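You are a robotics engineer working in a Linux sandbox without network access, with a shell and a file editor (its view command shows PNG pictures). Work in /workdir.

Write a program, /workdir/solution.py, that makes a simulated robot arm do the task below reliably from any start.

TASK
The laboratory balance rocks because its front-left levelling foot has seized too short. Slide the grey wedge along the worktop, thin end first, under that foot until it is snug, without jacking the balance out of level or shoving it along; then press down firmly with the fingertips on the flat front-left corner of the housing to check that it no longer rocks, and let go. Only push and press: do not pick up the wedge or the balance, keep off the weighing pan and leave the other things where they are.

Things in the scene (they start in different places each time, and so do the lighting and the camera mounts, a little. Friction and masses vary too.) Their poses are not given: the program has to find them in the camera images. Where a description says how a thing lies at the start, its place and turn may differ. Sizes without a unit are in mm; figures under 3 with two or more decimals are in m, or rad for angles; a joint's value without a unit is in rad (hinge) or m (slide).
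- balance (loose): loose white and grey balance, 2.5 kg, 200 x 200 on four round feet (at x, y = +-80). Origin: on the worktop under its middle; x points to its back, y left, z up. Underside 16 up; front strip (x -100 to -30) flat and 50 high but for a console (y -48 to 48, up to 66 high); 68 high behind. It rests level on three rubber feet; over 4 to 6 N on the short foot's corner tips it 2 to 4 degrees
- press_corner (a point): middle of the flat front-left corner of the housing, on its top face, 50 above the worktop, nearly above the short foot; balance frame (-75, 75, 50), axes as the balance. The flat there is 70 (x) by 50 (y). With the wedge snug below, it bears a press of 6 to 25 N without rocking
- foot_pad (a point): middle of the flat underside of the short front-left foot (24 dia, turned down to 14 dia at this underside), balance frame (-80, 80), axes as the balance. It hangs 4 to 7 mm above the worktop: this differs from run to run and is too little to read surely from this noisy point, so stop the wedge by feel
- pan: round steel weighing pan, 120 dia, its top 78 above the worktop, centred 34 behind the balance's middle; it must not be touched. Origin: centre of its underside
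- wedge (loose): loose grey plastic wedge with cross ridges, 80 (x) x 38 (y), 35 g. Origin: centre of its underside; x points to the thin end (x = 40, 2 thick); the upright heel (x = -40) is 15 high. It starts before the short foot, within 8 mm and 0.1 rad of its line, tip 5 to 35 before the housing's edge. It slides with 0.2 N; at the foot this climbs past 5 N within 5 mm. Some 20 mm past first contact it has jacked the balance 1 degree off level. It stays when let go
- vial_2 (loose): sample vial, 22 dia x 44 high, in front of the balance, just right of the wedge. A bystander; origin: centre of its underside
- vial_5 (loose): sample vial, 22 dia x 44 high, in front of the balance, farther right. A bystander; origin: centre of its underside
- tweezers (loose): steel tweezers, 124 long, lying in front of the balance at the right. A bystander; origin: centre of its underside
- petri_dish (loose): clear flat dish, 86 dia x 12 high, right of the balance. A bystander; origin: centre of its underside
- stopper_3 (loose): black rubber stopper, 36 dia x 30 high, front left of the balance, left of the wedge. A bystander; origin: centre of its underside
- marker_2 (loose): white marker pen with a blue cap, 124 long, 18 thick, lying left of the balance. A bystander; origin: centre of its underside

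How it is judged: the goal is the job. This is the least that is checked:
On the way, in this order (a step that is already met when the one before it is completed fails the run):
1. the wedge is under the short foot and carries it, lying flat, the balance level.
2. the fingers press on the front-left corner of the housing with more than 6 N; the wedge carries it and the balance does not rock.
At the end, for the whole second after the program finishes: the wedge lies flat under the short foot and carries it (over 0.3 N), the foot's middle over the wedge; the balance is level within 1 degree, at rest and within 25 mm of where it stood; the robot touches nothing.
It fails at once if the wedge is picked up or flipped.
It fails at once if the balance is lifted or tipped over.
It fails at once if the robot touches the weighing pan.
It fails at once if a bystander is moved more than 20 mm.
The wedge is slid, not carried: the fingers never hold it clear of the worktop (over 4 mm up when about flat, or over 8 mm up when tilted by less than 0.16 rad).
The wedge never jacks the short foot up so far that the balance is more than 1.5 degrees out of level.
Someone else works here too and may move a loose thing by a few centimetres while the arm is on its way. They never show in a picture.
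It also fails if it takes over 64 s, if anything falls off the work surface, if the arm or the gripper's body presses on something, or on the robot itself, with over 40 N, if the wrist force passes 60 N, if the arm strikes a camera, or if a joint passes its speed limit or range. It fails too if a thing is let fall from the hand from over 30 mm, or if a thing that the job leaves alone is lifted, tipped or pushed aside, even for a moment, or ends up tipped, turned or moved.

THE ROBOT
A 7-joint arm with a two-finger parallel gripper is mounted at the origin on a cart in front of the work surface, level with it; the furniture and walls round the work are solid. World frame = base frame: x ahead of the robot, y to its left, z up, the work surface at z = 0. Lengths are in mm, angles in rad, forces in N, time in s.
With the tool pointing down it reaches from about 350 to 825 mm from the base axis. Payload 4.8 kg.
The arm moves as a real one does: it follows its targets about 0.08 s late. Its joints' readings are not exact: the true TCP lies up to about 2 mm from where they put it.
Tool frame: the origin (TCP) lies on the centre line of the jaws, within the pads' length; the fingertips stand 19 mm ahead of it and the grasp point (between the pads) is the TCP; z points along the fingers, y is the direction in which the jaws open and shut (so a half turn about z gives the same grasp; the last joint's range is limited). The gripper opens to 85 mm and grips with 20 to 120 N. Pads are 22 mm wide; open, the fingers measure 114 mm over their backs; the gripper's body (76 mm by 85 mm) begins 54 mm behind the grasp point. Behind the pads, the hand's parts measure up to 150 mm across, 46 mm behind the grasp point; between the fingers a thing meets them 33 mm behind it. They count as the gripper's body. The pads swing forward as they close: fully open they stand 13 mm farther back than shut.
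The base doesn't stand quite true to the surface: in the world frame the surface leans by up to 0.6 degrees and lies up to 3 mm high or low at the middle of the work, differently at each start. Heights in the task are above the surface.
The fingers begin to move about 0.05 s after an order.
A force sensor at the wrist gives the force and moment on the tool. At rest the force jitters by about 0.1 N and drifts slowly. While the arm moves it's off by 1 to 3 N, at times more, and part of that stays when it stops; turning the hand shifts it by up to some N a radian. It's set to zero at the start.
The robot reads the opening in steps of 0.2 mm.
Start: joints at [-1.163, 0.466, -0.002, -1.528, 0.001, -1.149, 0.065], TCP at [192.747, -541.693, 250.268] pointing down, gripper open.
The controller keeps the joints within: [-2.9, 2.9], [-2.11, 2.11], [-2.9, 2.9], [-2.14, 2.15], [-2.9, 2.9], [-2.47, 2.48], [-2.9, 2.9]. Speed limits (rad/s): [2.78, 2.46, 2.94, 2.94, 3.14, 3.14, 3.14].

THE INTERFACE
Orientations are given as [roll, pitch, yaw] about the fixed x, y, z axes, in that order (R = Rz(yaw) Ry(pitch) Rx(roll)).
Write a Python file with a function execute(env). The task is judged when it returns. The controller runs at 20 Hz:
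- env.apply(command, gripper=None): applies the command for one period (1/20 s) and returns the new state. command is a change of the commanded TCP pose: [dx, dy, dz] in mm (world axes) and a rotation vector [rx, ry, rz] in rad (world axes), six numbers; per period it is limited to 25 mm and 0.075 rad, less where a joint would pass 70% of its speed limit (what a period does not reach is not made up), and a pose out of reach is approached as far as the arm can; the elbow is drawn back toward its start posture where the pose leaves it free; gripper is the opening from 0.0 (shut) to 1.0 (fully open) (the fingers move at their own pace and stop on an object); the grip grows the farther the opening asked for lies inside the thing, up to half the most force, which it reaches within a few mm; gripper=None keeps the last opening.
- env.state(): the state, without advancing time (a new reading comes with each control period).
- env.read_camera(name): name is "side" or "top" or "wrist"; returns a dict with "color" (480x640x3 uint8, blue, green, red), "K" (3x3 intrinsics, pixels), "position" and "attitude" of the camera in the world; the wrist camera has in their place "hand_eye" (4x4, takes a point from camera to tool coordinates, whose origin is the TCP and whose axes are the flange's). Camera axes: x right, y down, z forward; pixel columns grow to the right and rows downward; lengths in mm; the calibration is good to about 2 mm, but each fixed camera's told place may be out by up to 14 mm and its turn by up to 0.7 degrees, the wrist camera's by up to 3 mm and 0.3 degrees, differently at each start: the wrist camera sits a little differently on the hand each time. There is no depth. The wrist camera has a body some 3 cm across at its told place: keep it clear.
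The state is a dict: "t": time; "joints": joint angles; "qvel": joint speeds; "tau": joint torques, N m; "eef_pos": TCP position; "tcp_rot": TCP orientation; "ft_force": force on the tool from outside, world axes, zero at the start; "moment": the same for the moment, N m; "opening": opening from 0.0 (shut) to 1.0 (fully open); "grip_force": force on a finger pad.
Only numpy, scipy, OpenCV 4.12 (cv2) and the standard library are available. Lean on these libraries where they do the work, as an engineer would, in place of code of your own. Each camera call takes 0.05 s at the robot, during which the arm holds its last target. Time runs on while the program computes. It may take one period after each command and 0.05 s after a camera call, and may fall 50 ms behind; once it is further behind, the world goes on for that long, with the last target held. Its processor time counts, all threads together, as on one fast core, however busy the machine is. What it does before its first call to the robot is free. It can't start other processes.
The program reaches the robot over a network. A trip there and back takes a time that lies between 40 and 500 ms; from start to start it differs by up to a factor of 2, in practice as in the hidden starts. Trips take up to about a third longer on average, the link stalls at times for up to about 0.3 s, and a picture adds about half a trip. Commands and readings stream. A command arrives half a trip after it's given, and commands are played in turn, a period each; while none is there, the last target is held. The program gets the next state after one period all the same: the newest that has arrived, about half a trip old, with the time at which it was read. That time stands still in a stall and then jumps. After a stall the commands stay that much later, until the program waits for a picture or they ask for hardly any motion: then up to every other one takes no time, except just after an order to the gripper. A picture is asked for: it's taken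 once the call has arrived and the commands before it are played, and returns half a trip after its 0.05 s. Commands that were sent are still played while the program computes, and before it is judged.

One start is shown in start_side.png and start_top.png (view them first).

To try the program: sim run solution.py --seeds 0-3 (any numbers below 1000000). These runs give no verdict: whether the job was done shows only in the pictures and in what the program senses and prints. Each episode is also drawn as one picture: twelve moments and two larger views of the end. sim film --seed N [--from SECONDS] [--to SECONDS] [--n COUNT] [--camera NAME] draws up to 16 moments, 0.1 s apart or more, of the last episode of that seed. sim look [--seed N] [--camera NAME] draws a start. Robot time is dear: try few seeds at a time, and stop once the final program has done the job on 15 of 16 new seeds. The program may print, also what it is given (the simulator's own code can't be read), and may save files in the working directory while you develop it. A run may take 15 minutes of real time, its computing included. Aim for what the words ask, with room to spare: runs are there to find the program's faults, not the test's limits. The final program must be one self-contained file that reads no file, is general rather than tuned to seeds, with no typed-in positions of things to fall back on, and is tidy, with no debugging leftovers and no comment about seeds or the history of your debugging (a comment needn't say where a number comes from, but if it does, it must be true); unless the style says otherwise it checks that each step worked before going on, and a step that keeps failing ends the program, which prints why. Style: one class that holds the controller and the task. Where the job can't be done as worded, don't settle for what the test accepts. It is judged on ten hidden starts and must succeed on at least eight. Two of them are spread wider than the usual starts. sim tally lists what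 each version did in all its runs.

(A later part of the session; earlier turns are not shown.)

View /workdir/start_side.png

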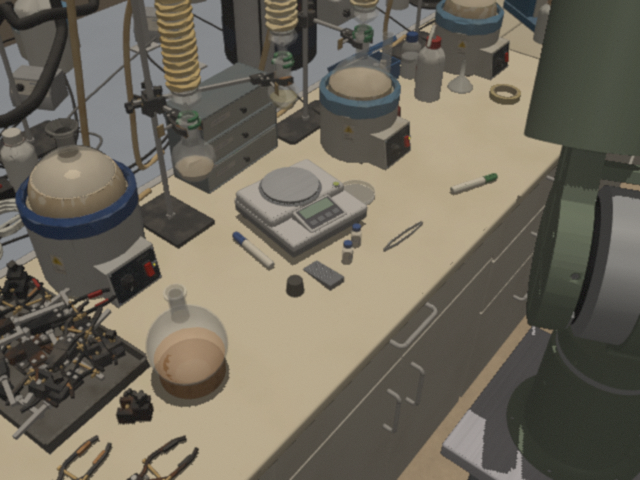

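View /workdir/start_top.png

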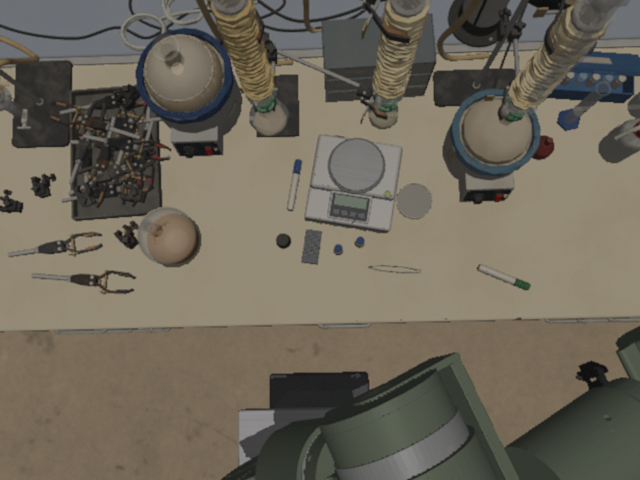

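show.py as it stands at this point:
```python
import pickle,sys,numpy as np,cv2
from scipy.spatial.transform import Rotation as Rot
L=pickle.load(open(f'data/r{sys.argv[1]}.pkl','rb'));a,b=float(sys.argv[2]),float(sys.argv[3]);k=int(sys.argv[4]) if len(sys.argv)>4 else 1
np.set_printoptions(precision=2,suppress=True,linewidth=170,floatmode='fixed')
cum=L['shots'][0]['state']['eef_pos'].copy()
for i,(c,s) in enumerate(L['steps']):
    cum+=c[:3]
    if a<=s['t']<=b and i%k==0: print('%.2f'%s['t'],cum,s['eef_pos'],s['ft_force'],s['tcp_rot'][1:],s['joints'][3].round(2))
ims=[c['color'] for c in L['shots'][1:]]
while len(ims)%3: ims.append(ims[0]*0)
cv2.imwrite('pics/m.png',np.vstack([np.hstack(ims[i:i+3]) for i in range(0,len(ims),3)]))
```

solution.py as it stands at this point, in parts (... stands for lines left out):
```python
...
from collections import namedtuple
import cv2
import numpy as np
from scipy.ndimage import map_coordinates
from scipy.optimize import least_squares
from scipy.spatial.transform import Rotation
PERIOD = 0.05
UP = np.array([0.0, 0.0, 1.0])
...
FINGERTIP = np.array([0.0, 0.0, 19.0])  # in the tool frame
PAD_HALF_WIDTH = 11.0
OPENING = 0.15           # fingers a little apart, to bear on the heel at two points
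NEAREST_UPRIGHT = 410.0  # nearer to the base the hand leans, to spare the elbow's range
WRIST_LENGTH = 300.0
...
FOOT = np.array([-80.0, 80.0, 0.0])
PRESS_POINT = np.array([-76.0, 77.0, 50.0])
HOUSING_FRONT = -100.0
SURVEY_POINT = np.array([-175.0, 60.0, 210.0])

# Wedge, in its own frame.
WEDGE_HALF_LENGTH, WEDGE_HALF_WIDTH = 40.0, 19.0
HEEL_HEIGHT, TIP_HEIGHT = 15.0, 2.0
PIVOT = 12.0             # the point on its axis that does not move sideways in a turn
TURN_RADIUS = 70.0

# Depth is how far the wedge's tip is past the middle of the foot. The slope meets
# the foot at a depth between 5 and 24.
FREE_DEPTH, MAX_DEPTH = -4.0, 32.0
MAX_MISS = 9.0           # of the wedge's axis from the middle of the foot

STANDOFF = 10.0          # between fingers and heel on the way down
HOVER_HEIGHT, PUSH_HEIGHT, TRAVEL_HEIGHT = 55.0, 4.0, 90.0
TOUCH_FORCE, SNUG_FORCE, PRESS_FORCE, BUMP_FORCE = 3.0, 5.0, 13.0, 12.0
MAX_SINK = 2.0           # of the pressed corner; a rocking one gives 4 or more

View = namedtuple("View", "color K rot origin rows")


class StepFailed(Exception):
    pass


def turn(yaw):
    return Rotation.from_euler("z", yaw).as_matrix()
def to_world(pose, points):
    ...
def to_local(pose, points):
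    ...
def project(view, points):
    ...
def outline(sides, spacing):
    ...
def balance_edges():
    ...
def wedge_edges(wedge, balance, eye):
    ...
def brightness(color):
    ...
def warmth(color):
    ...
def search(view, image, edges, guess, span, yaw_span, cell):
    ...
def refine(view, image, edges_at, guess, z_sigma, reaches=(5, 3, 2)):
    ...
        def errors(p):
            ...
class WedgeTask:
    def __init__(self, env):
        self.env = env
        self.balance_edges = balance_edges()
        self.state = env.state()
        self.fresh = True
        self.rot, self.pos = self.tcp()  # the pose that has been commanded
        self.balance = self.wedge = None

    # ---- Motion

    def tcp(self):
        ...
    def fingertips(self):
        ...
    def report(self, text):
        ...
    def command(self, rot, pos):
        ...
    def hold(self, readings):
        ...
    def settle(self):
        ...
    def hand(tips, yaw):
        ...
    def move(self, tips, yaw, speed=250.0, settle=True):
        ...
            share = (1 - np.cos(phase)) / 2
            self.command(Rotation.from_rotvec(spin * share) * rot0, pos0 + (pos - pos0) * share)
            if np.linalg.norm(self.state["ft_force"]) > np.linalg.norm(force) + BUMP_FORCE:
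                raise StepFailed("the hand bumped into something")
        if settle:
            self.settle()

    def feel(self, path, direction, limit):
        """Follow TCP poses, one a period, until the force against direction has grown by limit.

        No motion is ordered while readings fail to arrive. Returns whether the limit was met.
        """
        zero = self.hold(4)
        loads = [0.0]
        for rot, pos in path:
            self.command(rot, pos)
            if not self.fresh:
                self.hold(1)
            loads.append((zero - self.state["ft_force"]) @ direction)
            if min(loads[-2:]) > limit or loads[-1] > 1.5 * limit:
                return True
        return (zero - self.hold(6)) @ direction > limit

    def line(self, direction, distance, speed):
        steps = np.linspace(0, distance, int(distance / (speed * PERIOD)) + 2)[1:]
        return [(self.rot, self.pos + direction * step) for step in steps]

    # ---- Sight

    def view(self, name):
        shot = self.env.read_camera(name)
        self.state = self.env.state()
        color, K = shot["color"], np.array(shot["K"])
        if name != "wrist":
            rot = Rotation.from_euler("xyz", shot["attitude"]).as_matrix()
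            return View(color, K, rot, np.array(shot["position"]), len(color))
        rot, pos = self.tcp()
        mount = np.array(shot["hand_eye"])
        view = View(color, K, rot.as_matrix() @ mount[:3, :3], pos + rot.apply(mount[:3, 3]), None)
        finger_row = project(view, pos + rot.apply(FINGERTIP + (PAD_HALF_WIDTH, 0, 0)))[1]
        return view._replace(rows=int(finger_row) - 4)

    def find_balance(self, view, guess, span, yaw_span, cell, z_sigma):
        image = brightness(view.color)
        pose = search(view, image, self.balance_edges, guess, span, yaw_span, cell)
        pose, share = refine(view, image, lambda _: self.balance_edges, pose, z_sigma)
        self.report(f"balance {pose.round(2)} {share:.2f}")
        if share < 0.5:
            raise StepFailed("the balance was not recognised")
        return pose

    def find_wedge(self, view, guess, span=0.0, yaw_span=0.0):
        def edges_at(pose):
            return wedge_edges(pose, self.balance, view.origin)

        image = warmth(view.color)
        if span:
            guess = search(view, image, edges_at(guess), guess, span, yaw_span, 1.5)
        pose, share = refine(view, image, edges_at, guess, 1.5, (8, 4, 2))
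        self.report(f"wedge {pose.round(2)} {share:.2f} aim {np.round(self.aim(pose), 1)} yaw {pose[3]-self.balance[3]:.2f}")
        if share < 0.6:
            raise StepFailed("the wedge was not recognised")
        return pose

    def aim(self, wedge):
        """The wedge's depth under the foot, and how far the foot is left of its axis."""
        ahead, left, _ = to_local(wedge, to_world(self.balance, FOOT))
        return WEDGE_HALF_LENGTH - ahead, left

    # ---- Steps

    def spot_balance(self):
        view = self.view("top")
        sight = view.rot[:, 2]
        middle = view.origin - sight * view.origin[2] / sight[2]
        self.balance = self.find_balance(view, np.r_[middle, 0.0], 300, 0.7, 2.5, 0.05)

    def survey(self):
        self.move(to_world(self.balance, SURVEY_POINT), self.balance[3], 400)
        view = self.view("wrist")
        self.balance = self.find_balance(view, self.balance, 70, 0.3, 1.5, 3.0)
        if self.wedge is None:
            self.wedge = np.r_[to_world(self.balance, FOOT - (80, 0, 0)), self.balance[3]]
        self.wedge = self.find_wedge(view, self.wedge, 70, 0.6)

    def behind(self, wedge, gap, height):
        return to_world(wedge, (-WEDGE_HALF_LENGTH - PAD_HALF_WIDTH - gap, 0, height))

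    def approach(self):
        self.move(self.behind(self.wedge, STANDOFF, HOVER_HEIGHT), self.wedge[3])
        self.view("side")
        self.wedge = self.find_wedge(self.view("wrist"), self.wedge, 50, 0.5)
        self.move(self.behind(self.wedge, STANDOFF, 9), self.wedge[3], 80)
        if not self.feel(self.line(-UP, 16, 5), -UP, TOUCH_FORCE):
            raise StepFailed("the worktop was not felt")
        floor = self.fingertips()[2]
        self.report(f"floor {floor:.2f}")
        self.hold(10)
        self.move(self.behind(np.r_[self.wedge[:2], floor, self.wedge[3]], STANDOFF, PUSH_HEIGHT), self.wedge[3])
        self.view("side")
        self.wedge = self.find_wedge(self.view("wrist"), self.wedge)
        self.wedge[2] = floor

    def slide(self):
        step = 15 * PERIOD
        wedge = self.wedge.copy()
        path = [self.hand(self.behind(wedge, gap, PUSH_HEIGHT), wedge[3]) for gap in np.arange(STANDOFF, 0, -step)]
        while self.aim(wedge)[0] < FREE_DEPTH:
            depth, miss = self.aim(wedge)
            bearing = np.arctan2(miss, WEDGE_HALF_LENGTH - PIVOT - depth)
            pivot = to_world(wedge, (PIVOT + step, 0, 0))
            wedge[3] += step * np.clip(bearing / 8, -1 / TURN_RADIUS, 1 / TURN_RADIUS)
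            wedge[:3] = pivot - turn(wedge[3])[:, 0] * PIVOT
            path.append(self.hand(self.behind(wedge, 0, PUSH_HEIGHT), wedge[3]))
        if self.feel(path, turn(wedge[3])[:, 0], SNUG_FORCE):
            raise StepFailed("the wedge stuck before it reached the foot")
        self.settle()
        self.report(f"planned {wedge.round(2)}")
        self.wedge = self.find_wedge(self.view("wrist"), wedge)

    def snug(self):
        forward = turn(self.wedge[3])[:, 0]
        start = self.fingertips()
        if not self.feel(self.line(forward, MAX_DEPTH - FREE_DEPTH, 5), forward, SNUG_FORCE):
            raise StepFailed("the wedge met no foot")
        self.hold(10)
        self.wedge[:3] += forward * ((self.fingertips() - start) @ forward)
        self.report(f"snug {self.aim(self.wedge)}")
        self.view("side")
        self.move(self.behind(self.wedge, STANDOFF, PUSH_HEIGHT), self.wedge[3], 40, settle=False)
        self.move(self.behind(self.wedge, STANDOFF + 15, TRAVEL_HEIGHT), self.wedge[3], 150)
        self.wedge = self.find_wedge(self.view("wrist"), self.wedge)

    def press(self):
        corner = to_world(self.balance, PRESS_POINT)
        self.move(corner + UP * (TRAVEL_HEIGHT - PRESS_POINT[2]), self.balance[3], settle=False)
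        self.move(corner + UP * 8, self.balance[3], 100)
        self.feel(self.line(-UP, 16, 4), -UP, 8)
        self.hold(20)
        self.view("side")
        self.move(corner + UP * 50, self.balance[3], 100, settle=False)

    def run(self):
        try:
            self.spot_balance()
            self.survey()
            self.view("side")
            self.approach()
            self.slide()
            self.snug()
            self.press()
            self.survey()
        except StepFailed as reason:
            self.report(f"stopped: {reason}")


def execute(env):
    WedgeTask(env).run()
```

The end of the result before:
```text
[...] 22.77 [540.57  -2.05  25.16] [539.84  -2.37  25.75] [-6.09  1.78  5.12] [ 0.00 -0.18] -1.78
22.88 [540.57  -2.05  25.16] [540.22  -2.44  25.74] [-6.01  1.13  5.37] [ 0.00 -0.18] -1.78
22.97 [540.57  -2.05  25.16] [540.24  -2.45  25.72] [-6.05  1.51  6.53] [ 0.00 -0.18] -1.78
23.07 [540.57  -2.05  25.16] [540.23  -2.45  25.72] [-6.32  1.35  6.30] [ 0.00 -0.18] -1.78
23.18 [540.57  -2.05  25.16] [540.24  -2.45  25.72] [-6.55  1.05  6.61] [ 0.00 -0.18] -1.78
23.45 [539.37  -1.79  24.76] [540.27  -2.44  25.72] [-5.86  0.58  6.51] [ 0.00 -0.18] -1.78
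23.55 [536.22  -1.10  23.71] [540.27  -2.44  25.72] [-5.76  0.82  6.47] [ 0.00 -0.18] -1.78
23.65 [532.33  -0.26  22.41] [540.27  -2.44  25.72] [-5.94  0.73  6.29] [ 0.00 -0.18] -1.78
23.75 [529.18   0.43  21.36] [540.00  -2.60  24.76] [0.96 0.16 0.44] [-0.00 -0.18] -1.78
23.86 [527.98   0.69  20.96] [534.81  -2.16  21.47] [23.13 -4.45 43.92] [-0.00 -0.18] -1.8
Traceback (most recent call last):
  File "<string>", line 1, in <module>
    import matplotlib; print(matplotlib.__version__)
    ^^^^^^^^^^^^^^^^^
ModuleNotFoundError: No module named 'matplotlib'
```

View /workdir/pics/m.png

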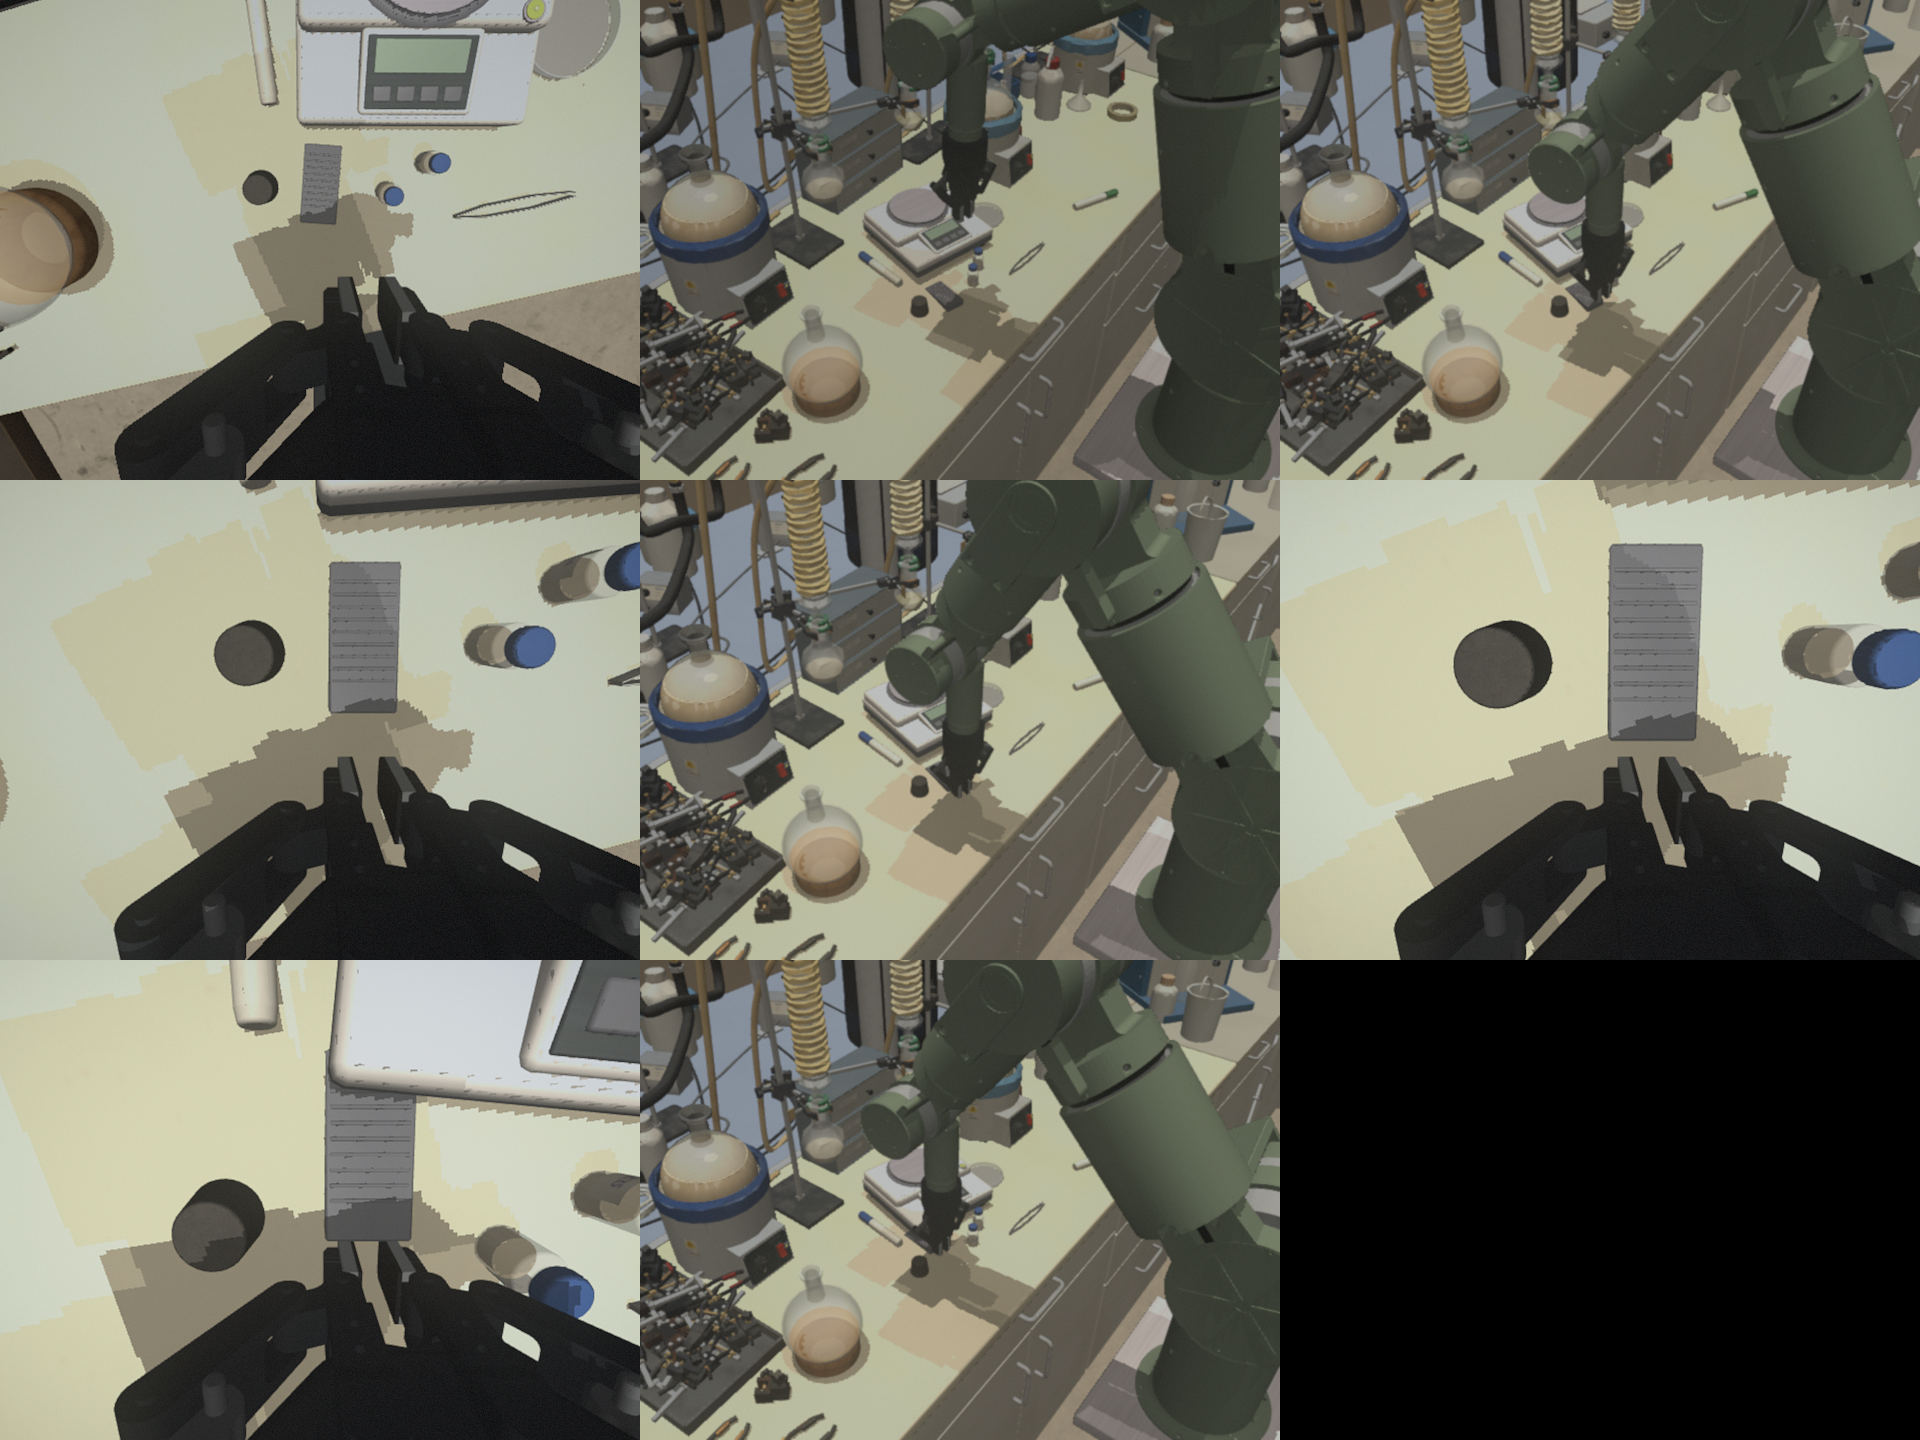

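```bash
cd /workdir; python3 show.py 313167 9.5 11 2;  python3 show.py 313167 17.8 28 3
```

View /workdir/pics/film_7_5.png

```text
9.51 [359.51 155.93  23.57] [359.70 155.82  24.77] [ 0.07 -0.58  0.26] [ 0.07 -0.24] -2.11
9.60 [359.51 155.93  23.08] [359.63 155.94  24.77] [ 0.36 -0.72  0.48] [ 0.07 -0.24] -2.11
9.71 [359.51 155.93  22.59] [360.07 156.22  24.72] [ 0.54 -0.04  0.20] [ 0.06 -0.24] -2.11
9.81 [359.51 155.93  22.10] [360.50 155.92  24.78] [-0.04 -0.07  0.46] [ 0.06 -0.24] -2.11
9.91 [359.51 155.93  21.60] [360.92 155.60  24.82] [ 0.30 -0.19  0.10] [ 0.06 -0.24] -2.11
10.01 [359.51 155.93  21.11] [360.74 155.76  24.31] [ 0.21 -0.40  0.10] [ 0.06 -0.24] -2.11
10.12 [359.51 155.93  20.62] [359.99 155.72  22.98] [ 0.56 -0.11  0.02] [ 0.06 -0.24] -2.11
10.21 [359.51 155.93  20.13] [359.36 155.48  21.78] [ 0.20 -0.39  0.12] [ 0.07 -0.24] -2.11
10.31 [359.51 155.93  19.63] [358.97 155.24  20.81] [ 0.22 -0.36  0.06] [ 0.07 -0.24] -2.11
10.41 [359.51 155.93  19.14] [358.92 155.18  20.28] [-0.06 -0.08  3.33] [ 0.07 -0.24] -2.11
10.51 [359.51 155.93  18.90] [358.94 155.19  20.07] [-1.76  0.43 15.79] [ 0.07 -0.24] -2.11
10.60 [359.51 155.93  18.90] [358.95 155.19  19.96] [-3.33  0.91 26.87] [ 0.07 -0.24] -2.11
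10.72 [359.51 155.93  18.90] [358.94 155.19  19.94] [-3.09  1.33 29.28] [ 0.07 -0.24] -2.11
10.81 [359.51 155.93  18.90] [358.94 155.18  19.96] [-2.69  1.31 27.58] [ 0.07 -0.24] -2.11
10.91 [359.51 155.93  18.90] [358.94 155.18  19.97] [-2.74  1.20 25.88] [ 0.07 -0.24] -2.11
18.07 [418.56 138.58  23.76] [418.97 138.17  24.31] [-0.01 -0.51 -0.36] [-0.00 -0.08] -2.03
18.22 [418.56 138.58  23.76] [418.97 138.17  24.31] [-0.32 -0.60 -0.57] [-0.00 -0.08] -2.03
18.37 [419.30 138.52  23.76] [418.97 138.17  24.31] [-0.31 -0.44 -0.12] [-0.00 -0.08] -2.03
18.52 [420.05 138.46  23.76] [418.52 138.05  24.31] [ 0.21 -0.56 -0.29] [-0.00 -0.08] -2.03
18.67 [420.79 138.40  23.76] [419.47 138.52  24.65] [-0.32 -0.64 -0.48] [-0.00 -0.08] -2.03
18.82 [421.53 138.34  23.76] [420.89 139.19  24.82] [-0.02 -0.44 -0.18] [-0.00 -0.08] -2.03
18.97 [422.27 138.28  23.76] [421.11 139.19  24.32] [-0.14 -0.23  0.11] [-0.00 -0.08] -2.03
19.12 [423.02 138.22  23.76] [421.95 138.59  24.20] [-0.22 -0.52 -0.29] [-0.00 -0.08] -2.03
19.27 [423.76 138.16  23.76] [422.93 138.23  24.35] [-0.10 -0.31  0.26] [-0.00 -0.08] -2.02
19.42 [424.50 138.10  23.76] [423.74 138.08  24.44] [ 0.04 -0.43  0.41] [-0.00 -0.08] -2.02
19.57 [425.24 138.03  23.76] [424.47 137.95  24.41] [ 0.05 -0.33  0.44] [-0.00 -0.08] -2.02
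19.72 [425.99 137.97  23.76] [425.08 137.83  24.37] [-0.40 -0.19  1.07] [-0.00 -0.08] -2.02
19.87 [426.73 137.91  23.76] [425.74 137.71  24.37] [-1.37 -0.25  1.19] [-0.00 -0.08] -2.02
20.02 [427.47 137.85  23.76] [426.39 137.58  24.37] [-2.08 -0.57  0.96] [-0.00 -0.08] -2.02
20.17 [428.21 137.79  23.76] [427.10 137.37  24.38] [-3.31  0.15  0.61] [-0.00 -0.08] -2.01
20.32 [428.95 137.73  23.76] [427.86 136.95  24.39] [-4.82  0.33  0.04] [-0.00 -0.08] -2.01
20.47 [429.70 137.67  23.76] [428.78 136.74  24.43] [-4.81  0.42 -0.48] [-0.00 -0.08] -2.01
20.62 [430.44 137.61  23.76] [429.72 136.57  24.52] [-4.49  0.01 -1.01] [-0.00 -0.08] -2.01
20.76 [431.18 137.55  23.76] [430.53 136.39  24.57] [-4.56 -0.04 -1.01] [-0.00 -0.08] -2.01
20.92 [431.92 137.49  23.76] [431.39 136.20  24.62] [-4.93  0.11 -0.90] [-0.00 -0.08] -2.0
21.07 [432.67 137.43  23.76] [432.18 136.00  24.64] [-4.39 -0.00 -0.76] [-0.00 -0.08] -2.0
21.23 [433.41 137.37  23.76] [432.78 136.59  24.49] [-4.26 -1.13 -0.92] [-0.00 -0.08] -2.0
21.37 [434.15 137.31  23.76] [433.44 136.73  24.45] [-4.15 -0.54 -0.59] [-0.00 -0.08] -2.0
21.52 [434.89 137.25  23.76] [434.25 136.80  24.46] [-4.44 -0.76 -1.39] [-0.00 -0.08] -2.0
21.67 [435.64 137.19  23.76] [434.95 136.82  24.44] [-4.55 -0.33 -1.03] [-0.00 -0.08] -2.0
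21.82 [436.38 137.13  23.76] [435.69 136.78  24.44] [-4.64 -0.28 -1.45] [-0.00 -0.08] -1.99
21.97 [437.12 137.06  23.76] [436.43 136.74  24.43] [-4.65 -0.39 -1.47] [-0.00 -0.08] -1.99
22.12 [437.86 137.00  23.76] [437.21 136.67  24.44] [-4.81  0.08 -1.84] [-0.00 -0.08] -1.99
22.27 [438.61 136.94  23.76] [437.91 136.61  24.44] [-4.66  0.23 -1.50] [-0.00 -0.08] -1.99
22.43 [439.35 136.88  23.76] [438.69 136.54  24.44] [-4.49  0.24 -1.36] [-0.00 -0.08] -1.99
22.56 [440.09 136.82  23.76] [439.36 136.48  24.44] [-4.45 -0.23 -1.83] [-0.00 -0.08] -1.98
22.72 [440.83 136.76  23.76] [440.13 136.41  24.43] [-4.84  0.12 -1.76] [-0.00 -0.08] -1.98
22.87 [441.57 136.70  23.76] [440.88 136.35  24.44] [-4.84 -0.06 -1.88] [-0.00 -0.08] -1.98
23.02 [442.32 136.64  23.76] [441.62 136.28  24.44] [-4.59  0.03 -2.37] [-0.00 -0.08] -1.98
23.18 [443.06 136.58  23.76] [442.40 136.22  24.44] [-4.86 -0.03 -2.30] [-0.00 -0.08] -1.98
23.32 [443.80 136.52  23.76] [443.15 136.16  24.44] [-4.92  0.08 -2.55] [-0.00 -0.08] -1.98
23.47 [444.54 136.46  23.76] [443.85 136.10  24.43] [-4.34  0.10 -2.03] [-0.00 -0.08] -1.97
23.62 [445.29 136.40  23.76] [444.59 136.04  24.44] [-4.78 -0.20 -2.68] [-0.00 -0.08] -1.97
23.77 [446.03 136.34  23.76] [445.33 135.99  24.44] [-4.40 -0.31 -2.68] [-0.00 -0.08] -1.97
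23.93 [446.77 136.28  23.76] [446.12 135.92  24.44] [-4.69 -0.33 -2.67] [-0.00 -0.08] -1.97
24.07 [447.51 136.22  23.76] [446.82 135.86  24.44] [-4.60 -0.52 -2.86] [-0.00 -0.08] -1.97
24.23 [448.26 136.16  23.76] [447.60 135.80  24.43] [-4.92 -0.35 -2.88] [-0.00 -0.08] -1.97
24.38 [449.00 136.09  23.76] [448.35 135.74  24.44] [-4.90 -0.29 -3.17] [-0.00 -0.08] -1.96
24.52 [449.74 136.03  23.76] [449.09 135.67  24.44] [-4.67 -0.04 -2.97] [-0.00 -0.08] -1.96
24.67 [450.48 135.97  23.76] [449.79 135.62  24.44] [-4.55 -0.23 -3.26] [-0.00 -0.08] -1.96
24.82 [451.23 135.91  23.76] [450.53 135.55  24.44] [-4.13 -0.29 -3.14] [-0.00 -0.08] -1.96
24.98 [451.97 135.85  23.76] [451.31 135.49  24.44] [-4.18 -0.46 -3.27] [-0.00 -0.08] -1.96
25.12 [452.71 135.79  23.76] [452.02 135.43  24.44] [-4.18 -0.03 -2.87] [-0.00 -0.08] -1.95
25.27 [453.45 135.73  23.76] [452.80 135.38  24.44] [-4.27 -0.47 -3.22] [-0.00 -0.08] -1.95
25.43 [454.19 135.67  23.76] [453.54 135.31  24.44] [-4.25  0.01 -3.67] [-0.00 -0.08] -1.95
25.57 [454.44 135.65  23.76] [454.29 135.26  24.44] [-4.26 -0.13 -3.35] [-0.00 -0.08] -1.95
25.72 [454.44 135.65  23.76] [454.66 135.23  24.40] [-4.17 -0.05 -2.73] [-0.00 -0.08] -1.95
```

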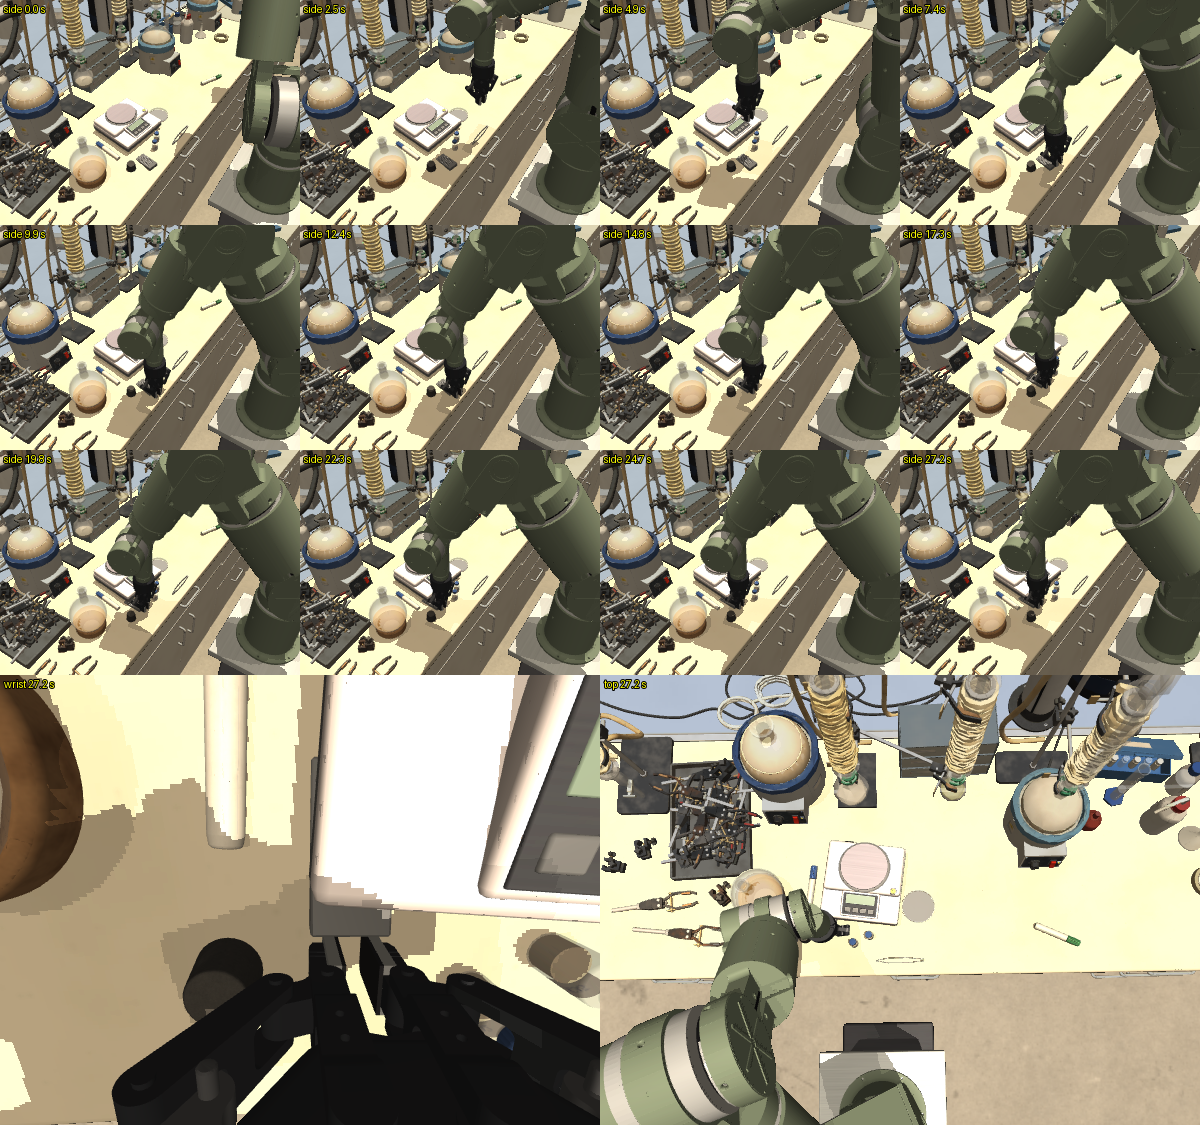

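```bash
cd /workdir; cat > kin.py <<'E'
import pickle,glob,numpy as np
from scipy.optimize import least_squares
S=[s for f in glob.glob('data/r*.pkl') for c,s in pickle.load(open(f,'rb'))['steps'] if s['t']>6]
q=np.array([s['joints'] for s in S]);p=np.array([s['eef_pos'] for s in S])
def res(x):
    a1=q[:,1];a2=a1-q[:,3];a3=a2-q[:,5]
    r=x[0]*np.sin(a1)+x[1]*np.sin(a2)+x[2]*np.sin(a3);z=x[3]+x[0]*np.cos(a1)+x[1]*np.cos(a2)+x[2]*np.cos(a3)
    return np.r_[r-np.hypot(p[:,0],p[:,1]),z-p[:,2]]
o=least_squares(res,[380,440,300,400]);print(o.x,np.std(o.fun))
E
python3 kin.py
python3 - <<'E'
s=open('solution.py').read()
head=s[:s.index('    def feel(')]
head=head.replace('''# Depth is how far the wedge's tip is past the middle of the foot. The slope meets
# the foot at a depth between 5 and 24.
FREE_DEPTH, MAX_DEPTH = -4.0, 32.0
MAX_MISS = 9.0           # of the wedge's axis from the middle of the foot

STANDOFF = 10.0          # between fingers and heel on the way down
HOVER_HEIGHT, PUSH_HEIGHT, TRAVEL_HEIGHT = 55.0, 4.0, 90.0
TOUCH_FORCE, SNUG_FORCE, PRESS_FORCE, BUMP_FORCE = 3.0, 5.0, 13.0, 12.0
MAX_SINK = 2.0           # of the pressed corner; a rocking one gives 4 or more
''','''# Depth is how far the wedge's tip is past the middle of the foot. The slope meets
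# the foot somewhere between FREE_DEPTH and MAX_DEPTH.
FREE_DEPTH, MAX_DEPTH = -7.0, 30.0
SEAT_TRAVEL = 1.5        # pushed on after the foot is felt
MAX_MISS = 14.0          # of the wedge's axis from the middle of the foot
MOVED = 6.0              # a thing seen this far from where it was has been moved

STANDOFF = 9.0           # between fingers and heel on the way down
HOVER_HEIGHT, PUSH_HEIGHT, TRAVEL_HEIGHT = 55.0, 5.0, 80.0
TOUCH_FORCE, SNUG_FORCE, PRESS_FORCE, BUMP_FORCE = 2.0, 2.3, 13.0, 12.0
MAX_SINK = 2.5           # of the pressed corner; a rocking one gives 4 or more
ATTEMPTS, LAST_START = 4, 36.0
''')
head=head.replace("        self.balance = self.wedge = None\n","""        self.balance = self.wedge = None
        self.balance_from_top = None     # as the top camera places it
        self.floor = None                # the worktop's height, as felt
""")
tail='''    def feel(self, path, direction, limit):
        """Follow TCP poses, one a period, until the force against direction has grown by limit.

        No motion is ordered while readings fail to arrive. Returns the force sensor's
        unloaded reading and whether the limit was met.
        """
        zero = self.hold(5)
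        loads = [0.0, 0.0]
        for rot, pos in path:
            self.command(rot, pos)
            if not self.fresh:
                self.hold(1)
            loads.append((zero - self.state["ft_force"]) @ direction)
            if np.mean(loads[-3:]) > limit:
                return zero, True
        return zero, (zero - self.hold(8)) @ direction > limit

    def line(self, direction, distance, speed):
        steps = np.linspace(0, distance, int(distance / (speed * PERIOD)) + 2)[1:]
        return [(self.rot, self.pos + direction * step) for step in steps]

    def withdraw(self):
        """Back off from whatever the fingers touch and rise clear of everything."""
        yaw = self.rot.as_euler("xyz")[2]
        for shift, speed in ((UP - 4 * turn(yaw)[:, 0], 30), (UP * 70 - 10 * turn(yaw)[:, 0], 150)):
            self.move(self.pos + self.rot.apply(FINGERTIP) + shift, yaw, speed, settle=False)

    # ---- Sight

    def view(self, name):
        shot = self.env.read_camera(name)
        self.state = self.env.state()
        color, K = shot["color"], np.array(shot["K"])
        if name != "wrist":
            rot = Rotation.from_euler("xyz", shot["attitude"]).as_matrix()
            return View(color, K, rot, np.array(shot["position"]), len(color))
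        rot, pos = self.tcp()
        mount = np.array(shot["hand_eye"])
        view = View(color, K, rot.as_matrix() @ mount[:3, :3], pos + rot.apply(mount[:3, 3]), None)
        finger_row = project(view, pos + rot.apply(FINGERTIP + (PAD_HALF_WIDTH, 0, 0)))[1]
        return view._replace(rows=int(finger_row) - 4)

    def find_balance(self, view, guess, span, yaw_span, cell, z_sigma):
        """The balance's pose, or None if it is not recognised."""
        image = brightness(view.color)
        pose = search(view, image, self.balance_edges, guess, span, yaw_span, cell)
        pose, share = refine(view, image, lambda _: self.balance_edges, pose, z_sigma)
        self.report(f"balance {pose.round(2).tolist()} {share:.2f}")
        return pose if share > 0.5 else None

    def find_wedge(self, view, guess, span=0.0, yaw_span=0.0):
        def edges_at(pose):
            return wedge_edges(pose, self.balance, view.origin)

        image = warmth(view.color)
        if span:
            guess = search(view, image, edges_at(guess), guess, span, yaw_span, 1.5)
        pose, share = refine(view, image, edges_at, guess, 1.5, (8, 4, 2))
        self.report(f"wedge {pose.round(2).tolist()} {share:.2f} aim {np.round(self.aim(pose), 1)} yaw {pose[3]-self.balance[3]:.2f}")
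        if share < 0.6:
            raise StepFailed("the wedge was not recognised")
        return pose

    def aim(self, wedge):
        """The wedge's depth under the foot, and how far the foot is left of its axis."""
        ahead, left, _ = to_local(wedge, to_world(self.balance, FOOT))
        return WEDGE_HALF_LENGTH - ahead, left

    def confirm_scene(self):
        """Check from close by that the wedge and the balance are where the survey put them."""
        wedge = self.find_wedge(self.view("wrist"), self.wedge, 45, 0.3)
        shift = wedge[:2] - self.wedge[:2]
        if np.linalg.norm(shift) > MOVED:
            raise StepFailed("the wedge has been moved")
        # A small shift is camera error, which the survey had for both things alike.
        self.balance[:2] += shift
        self.wedge = wedge
        before = self.balance_from_top
        seen = self.find_balance(self.view("top"), before, 60, 0.2, 2.5, 0.05)
        if seen is not None and np.linalg.norm(to_world(seen, FOOT) - to_world(before, FOOT)) > MOVED:
            self.balance_from_top = seen
            raise StepFailed("the balance has been moved")

    # ---- Steps

    def spot_balance(self):
        view = self.view("top")
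        sight = view.rot[:, 2]
        middle = view.origin - sight * view.origin[2] / sight[2]
        self.balance_from_top = self.find_balance(view, np.r_[middle, 0.0], 300, 0.7, 2.5, 0.05)
        if self.balance_from_top is None:
            raise StepFailed("the top camera does not show the balance")
        self.balance = self.balance_from_top.copy()
        self.wedge = np.r_[to_world(self.balance, FOOT - (80, 0, 0)), self.balance[3]]

    def survey(self):
        """Place the balance and the wedge in one picture of the wrist camera."""
        self.move(to_world(self.balance, SURVEY_POINT), self.balance[3], 400)
        view = self.view("wrist")
        balance = self.find_balance(view, self.balance, 70, 0.3, 1.5, 3.0)
        if balance is None:
            raise StepFailed("the wrist camera does not show the balance")
        self.balance = balance
        self.wedge = self.find_wedge(view, self.wedge, 70, 0.6)

    def behind(self, wedge, gap, height):
        """Where the fingertips are with that gap to the heel, that high above the worktop."""
        point = to_world(wedge, (-WEDGE_HALF_LENGTH - PAD_HALF_WIDTH - gap, 0, height))
        if self.floor is not None:
            point[2] = self.floor + height
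        return point

    def feel_floor(self):
        """Learn the worktop's height by touching the top of the wedge near its heel."""
        inset = 6.0
        top = HEEL_HEIGHT - inset * (HEEL_HEIGHT - TIP_HEIGHT) / (2 * WEDGE_HALF_LENGTH)
        self.move(self.behind(self.wedge, -2 * PAD_HALF_WIDTH - inset, top + 11), self.wedge[3], 100)
        if not self.feel(self.line(-UP, 18, 3), -UP, TOUCH_FORCE)[1]:
            raise StepFailed("the top of the wedge was not felt")
        rot, pos = self.tcp()
        self.floor = (pos + rot.apply(FINGERTIP - (PAD_HALF_WIDTH, 0, 0)))[2] - top
        self.report(f"floor {self.floor:.2f}")
        self.move(self.pos + self.rot.apply(FINGERTIP) + UP * 8, self.wedge[3], 60, settle=False)

    def approach(self):
        """Bring the fingertips down behind the heel."""
        self.move(self.behind(self.wedge, STANDOFF, HOVER_HEIGHT), self.wedge[3])
        self.confirm_scene()
        if self.floor is None:
            self.feel_floor()
        self.move(self.behind(self.wedge, STANDOFF, HEEL_HEIGHT + 8), self.wedge[3], 100, settle=False)
        self.move(self.behind(self.wedge, STANDOFF, PUSH_HEIGHT), self.wedge[3], 40)
        self.confirm_scene()

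    def push(self, goal_depth, speed):
        """Push the wedge, steering it at the foot, until it is that deep or the foot is felt."""
        step = speed * PERIOD
        wedge = self.wedge.copy()
        gap = -to_local(wedge, self.fingertips())[0] - WEDGE_HALF_LENGTH - PAD_HALF_WIDTH
        side = to_local(wedge, self.fingertips())[1]
        path = []
        while self.aim(wedge)[0] < goal_depth:
            gap -= step
            if gap < 0:
                depth, miss = self.aim(wedge)
                bearing = np.arctan2(miss - np.clip(miss, -2, 2), max(WEDGE_HALF_LENGTH - PIVOT - depth, 15))
                pivot = to_world(wedge, (PIVOT + step, 0, 0))
                wedge[3] += step * np.clip(bearing / 8, -1 / TURN_RADIUS, 1 / TURN_RADIUS)
                wedge[:3] = pivot - turn(wedge[3])[:, 0] * PIVOT
            path.append(self.hand(self.behind(wedge, max(gap, 0), PUSH_HEIGHT), wedge[3]))
        return self.feel(path, turn(wedge[3])[:, 0], SNUG_FORCE)

    def track_wedge(self):
        """Find the wedge against the fingers and check that it is headed under the foot."""
        self.settle()
        yaw = self.tcp()[0].as_euler("xyz")[2]
        ahead = self.fingertips() + turn(yaw)[:, 0] * (PAD_HALF_WIDTH + WEDGE_HALF_LENGTH)
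        self.report(f"expected {np.round([*ahead[:2], yaw],2).tolist()}")
        self.wedge = self.find_wedge(self.view("wrist"), np.r_[ahead[:2], self.wedge[2], yaw])
        if abs(self.aim(self.wedge)[1]) > MAX_MISS:
            raise StepFailed("the wedge is not in line with the foot")

    def seat_wedge(self):
        if self.aim(self.wedge)[0] < FREE_DEPTH:
            self.push(FREE_DEPTH, 15)
            self.track_wedge()
        zero, felt = self.push(MAX_DEPTH, 5)
        if not felt:
            raise StepFailed("the wedge met no foot")
        forward = turn(self.rot.as_euler("xyz")[2])[:, 0]
        for rot, pos in self.line(forward, SEAT_TRAVEL, 5):
            self.command(rot, pos)
        self.hold(6)
        load = (zero - self.hold(5)) @ forward
        self.track_wedge()
        if load < SNUG_FORCE:
            raise StepFailed("the wedge is still loose")
        self.report(f"the wedge is snug against {load:.1f} N")

    def press_corner(self):
        """Bear on the corner for a second and check that it does not give way."""
        corner = to_world(np.r_[self.balance[:2], self.floor, self.balance[3]], PRESS_POINT)
        self.move(corner + UP * (TRAVEL_HEIGHT - PRESS_POINT[2]), self.balance[3], settle=False)
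        self.move(corner + UP * 6, self.balance[3], 80)
        zero, felt = self.feel(self.line(-UP, 12, 2), -UP, TOUCH_FORCE)
        if not felt:
            raise StepFailed("the corner was not felt")
        touch_height = self.fingertips()[2]
        firm = []
        for _ in range(int(6 / PERIOD)):
            load = (self.state["ft_force"] - zero)[2]
            sink = touch_height - self.fingertips()[2]
            if sink > MAX_SINK:
                raise StepFailed("the balance still rocks")
            firm = firm + [load] if load > 0.75 * PRESS_FORCE else []
            if len(firm) * PERIOD > 1.2:
                self.report(f"the corner bore {np.mean(firm):.1f} N and gave {sink:.1f} mm")
                return
            speed = np.clip(0.15 * (PRESS_FORCE - load), -1.5, 1.5) * self.fresh
            self.command(self.rot, self.pos - UP * speed * PERIOD)
        raise StepFailed("the press did not become firm")

    def check_result(self):
        before = self.balance
        self.survey()
        depth, miss = self.aim(self.wedge)
        if depth < 0 or abs(miss) > MAX_MISS:
            raise StepFailed("the foot does not stand on the wedge")
        self.report(f"done: the wedge's tip is {depth:.0f} mm past the foot, its axis {abs(miss):.0f} mm beside it")

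    def run(self):
        for _ in range(ATTEMPTS):
            try:
                if self.balance is None:
                    self.spot_balance()
                self.survey()
                self.approach()
                self.seat_wedge()
                self.withdraw()
                self.press_corner()
                self.move(self.pos + self.rot.apply(FINGERTIP) + UP * 30, self.balance[3], 80, settle=False)
                self.check_result()
                return
            except StepFailed as reason:
                self.report(f"failed: {reason}")
                self.withdraw()
                if self.state["t"] > LAST_START:
                    break
        self.report("giving up")


def execute(env):
    WedgeTask(env).run()
'''
open('solution.py','w').write(head+tail)
E
cat solution.py wrap.py > dev.py; sim run dev.py --seeds 4-6
```

```text
[435.13883713 418.51383587 492.52570373 534.9509834 ] 2.909808696093759
seed 4: ran (37.98 s, 0.76 s of it while the program computed)
  peaks (forces smoothed over 0.04 s; joint_speed as a share of its limit): {'wrist_N': 19.95, 'joint_speed': 0.39}
  printed:
      0.1 s  balance [649.4, -108.21, -0.0, -0.26] 1.00
      3.8 s  balance [661.74, -112.57, -3.6, -0.27] 0.95
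      3.8 s  wedge [529.69, 5.02, -3.46, -0.33] 1.00 aim [-38.    6.4] yaw -0.07
      6.7 s  wedge [529.77, 2.81, -2.16, -0.33] 1.00 aim [-37.2   8.5] yaw -0.07
      6.8 s  balance [649.4, -108.21, -0.0, -0.26] 1.00
     11.8 s  floor 2.16
     13.9 s  wedge [531.17, 2.43, -1.55, -0.34] 1.00 aim [-36.6   6.5] yaw -0.07
     14.2 s  balance [649.4, -108.2, -0.0, -0.26] 1.00
     18.0 s  expected [561.76, -6.26, -0.25]
     18.2 s  wedge [560.63, -6.51, -2.11, -0.25] 1.00 aim [-7.5  1.5] yaw 0.01
     25.6 s  expected [589.48, -14.11, -0.25]
     25.7 s  wedge [588.96, -14.18, -2.35, -0.25] 1.00 aim [21.8  1.8] yaw 0.01
     25.7 s  the wedge is snug against 7.3 N
     33.9 s  the corner bore 12.9 N and gave 0.1 mm
     36.3 s  balance [661.78, -112.26, -3.57, -0.27] 0.96
     36.3 s  wedge [589.64, -12.72, -3.36, -0.26] 1.00 aim [24.1  2.8] yaw 0.01
     36.3 s  done: the wedge's tip is 24 mm past the foot, its axis 3 mm beside it
    log 343964
seed 5: ran (36.39 s, 0.82 s of it while the program computed)
  peaks (forces smoothed over 0.04 s; joint_speed as a share of its limit): {'wrist_N': 29.45, 'joint_speed': 0.5}
  printed:
      0.1 s  balance [576.68, 40.3, -0.0, -0.14] 1.00
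      4.8 s  balance [578.5, 38.88, -5.43, -0.15] 0.97
      4.8 s  wedge [416.87, 143.71, -5.81, -0.24] 1.00 aim [-55.1   9.3] yaw -0.09
      7.6 s  wedge [417.74, 141.27, -3.04, -0.24] 1.00 aim [-53.7  11.2] yaw -0.09
      7.8 s  balance [576.68, 40.31, -0.0, -0.14] 0.99
     13.2 s  floor -0.32
     15.4 s  wedge [418.01, 141.03, -1.68, -0.23] 1.00 aim [-55.   8.] yaw -0.07
     15.7 s  balance [576.68, 40.32, -0.0, -0.14] 1.00
     20.5 s  expected [467.64, 132.91, -0.15]
     20.7 s  wedge [466.01, 132.23, -2.68, -0.15] 1.00 aim [-6.8  2.1] yaw 0.00
     24.7 s  expected [479.06, 130.22, -0.15]
     24.9 s  wedge [478.48, 129.99, -2.95, -0.15] 1.00 aim [5.8 2.4] yaw 0.01
     24.9 s  the wedge is snug against 5.8 N
     32.3 s  the corner bore 19.0 N and gave 0.2 mm
     34.8 s  balance [578.68, 38.83, -5.62, -0.15] 0.97
     34.8 s  wedge [480.37, 131.56, -5.03, -0.16] 1.00 aim [8.9 3.3] yaw -0.01
     34.8 s  done: the wedge's tip is 9 mm past the foot, its axis 3 mm beside it
    log 313167
seed 6: ran (39.19 s, 0.73 s of it while the program computed)
  peaks (forces smoothed over 0.04 s; joint_speed as a share of its limit): {'wrist_N': 16.28, 'joint_speed': 0.36}
  printed:
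      0.1 s  balance [661.2, 44.5, 0.0, -0.07] 0.99
      4.8 s  balance [660.05, 45.11, -0.2, -0.09] 0.96
      4.8 s  wedge [521.11, 141.45, 0.27, -0.12] 1.00 aim [-27.3  -0.9] yaw -0.03
      7.5 s  wedge [521.36, 139.07, 2.1, -0.13] 1.00 aim [-26.8   1.6] yaw -0.03
      7.7 s  balance [661.21, 44.47, 0.0, -0.07] 0.99
     14.1 s  floor 2.35
     16.2 s  wedge [522.03, 139.1, 2.72, -0.12] 1.00 aim [-26.7  -1.2] yaw -0.03
     16.4 s  balance [661.23, 44.48, 0.0, -0.07] 0.99
     19.6 s  expected [543.3, 137.73, -0.12]
     19.7 s  wedge [542.36, 136.73, 2.31, -0.12] 1.00 aim [-6.8 -1.4] yaw -0.03
     26.7 s  expected [569.26, 133.49, -0.12]
     26.8 s  wedge [568.78, 134.42, 2.01, -0.12] 1.00 aim [19.7 -2.2] yaw -0.03
     26.8 s  the wedge is snug against 8.4 N
     35.1 s  the corner bore 12.1 N and gave 0.1 mm
     37.6 s  balance [660.12, 45.24, -0.03, -0.09] 0.96
     37.6 s  wedge [568.39, 136.13, 1.47, -0.12] 1.00 aim [20.1 -1.4] yaw -0.03
     37.6 s  done: the wedge's tip is 20 mm past the foot, its axis 1 mm beside it
    log 327126
seed 4 drawn, picture: /workdir/pics/film_10_4.png
seed 5 drawn, picture: /workdir/pics/film_10_5.png
seed 6 drawn, picture: /workdir/pics/film_10_6.png
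3 run
```

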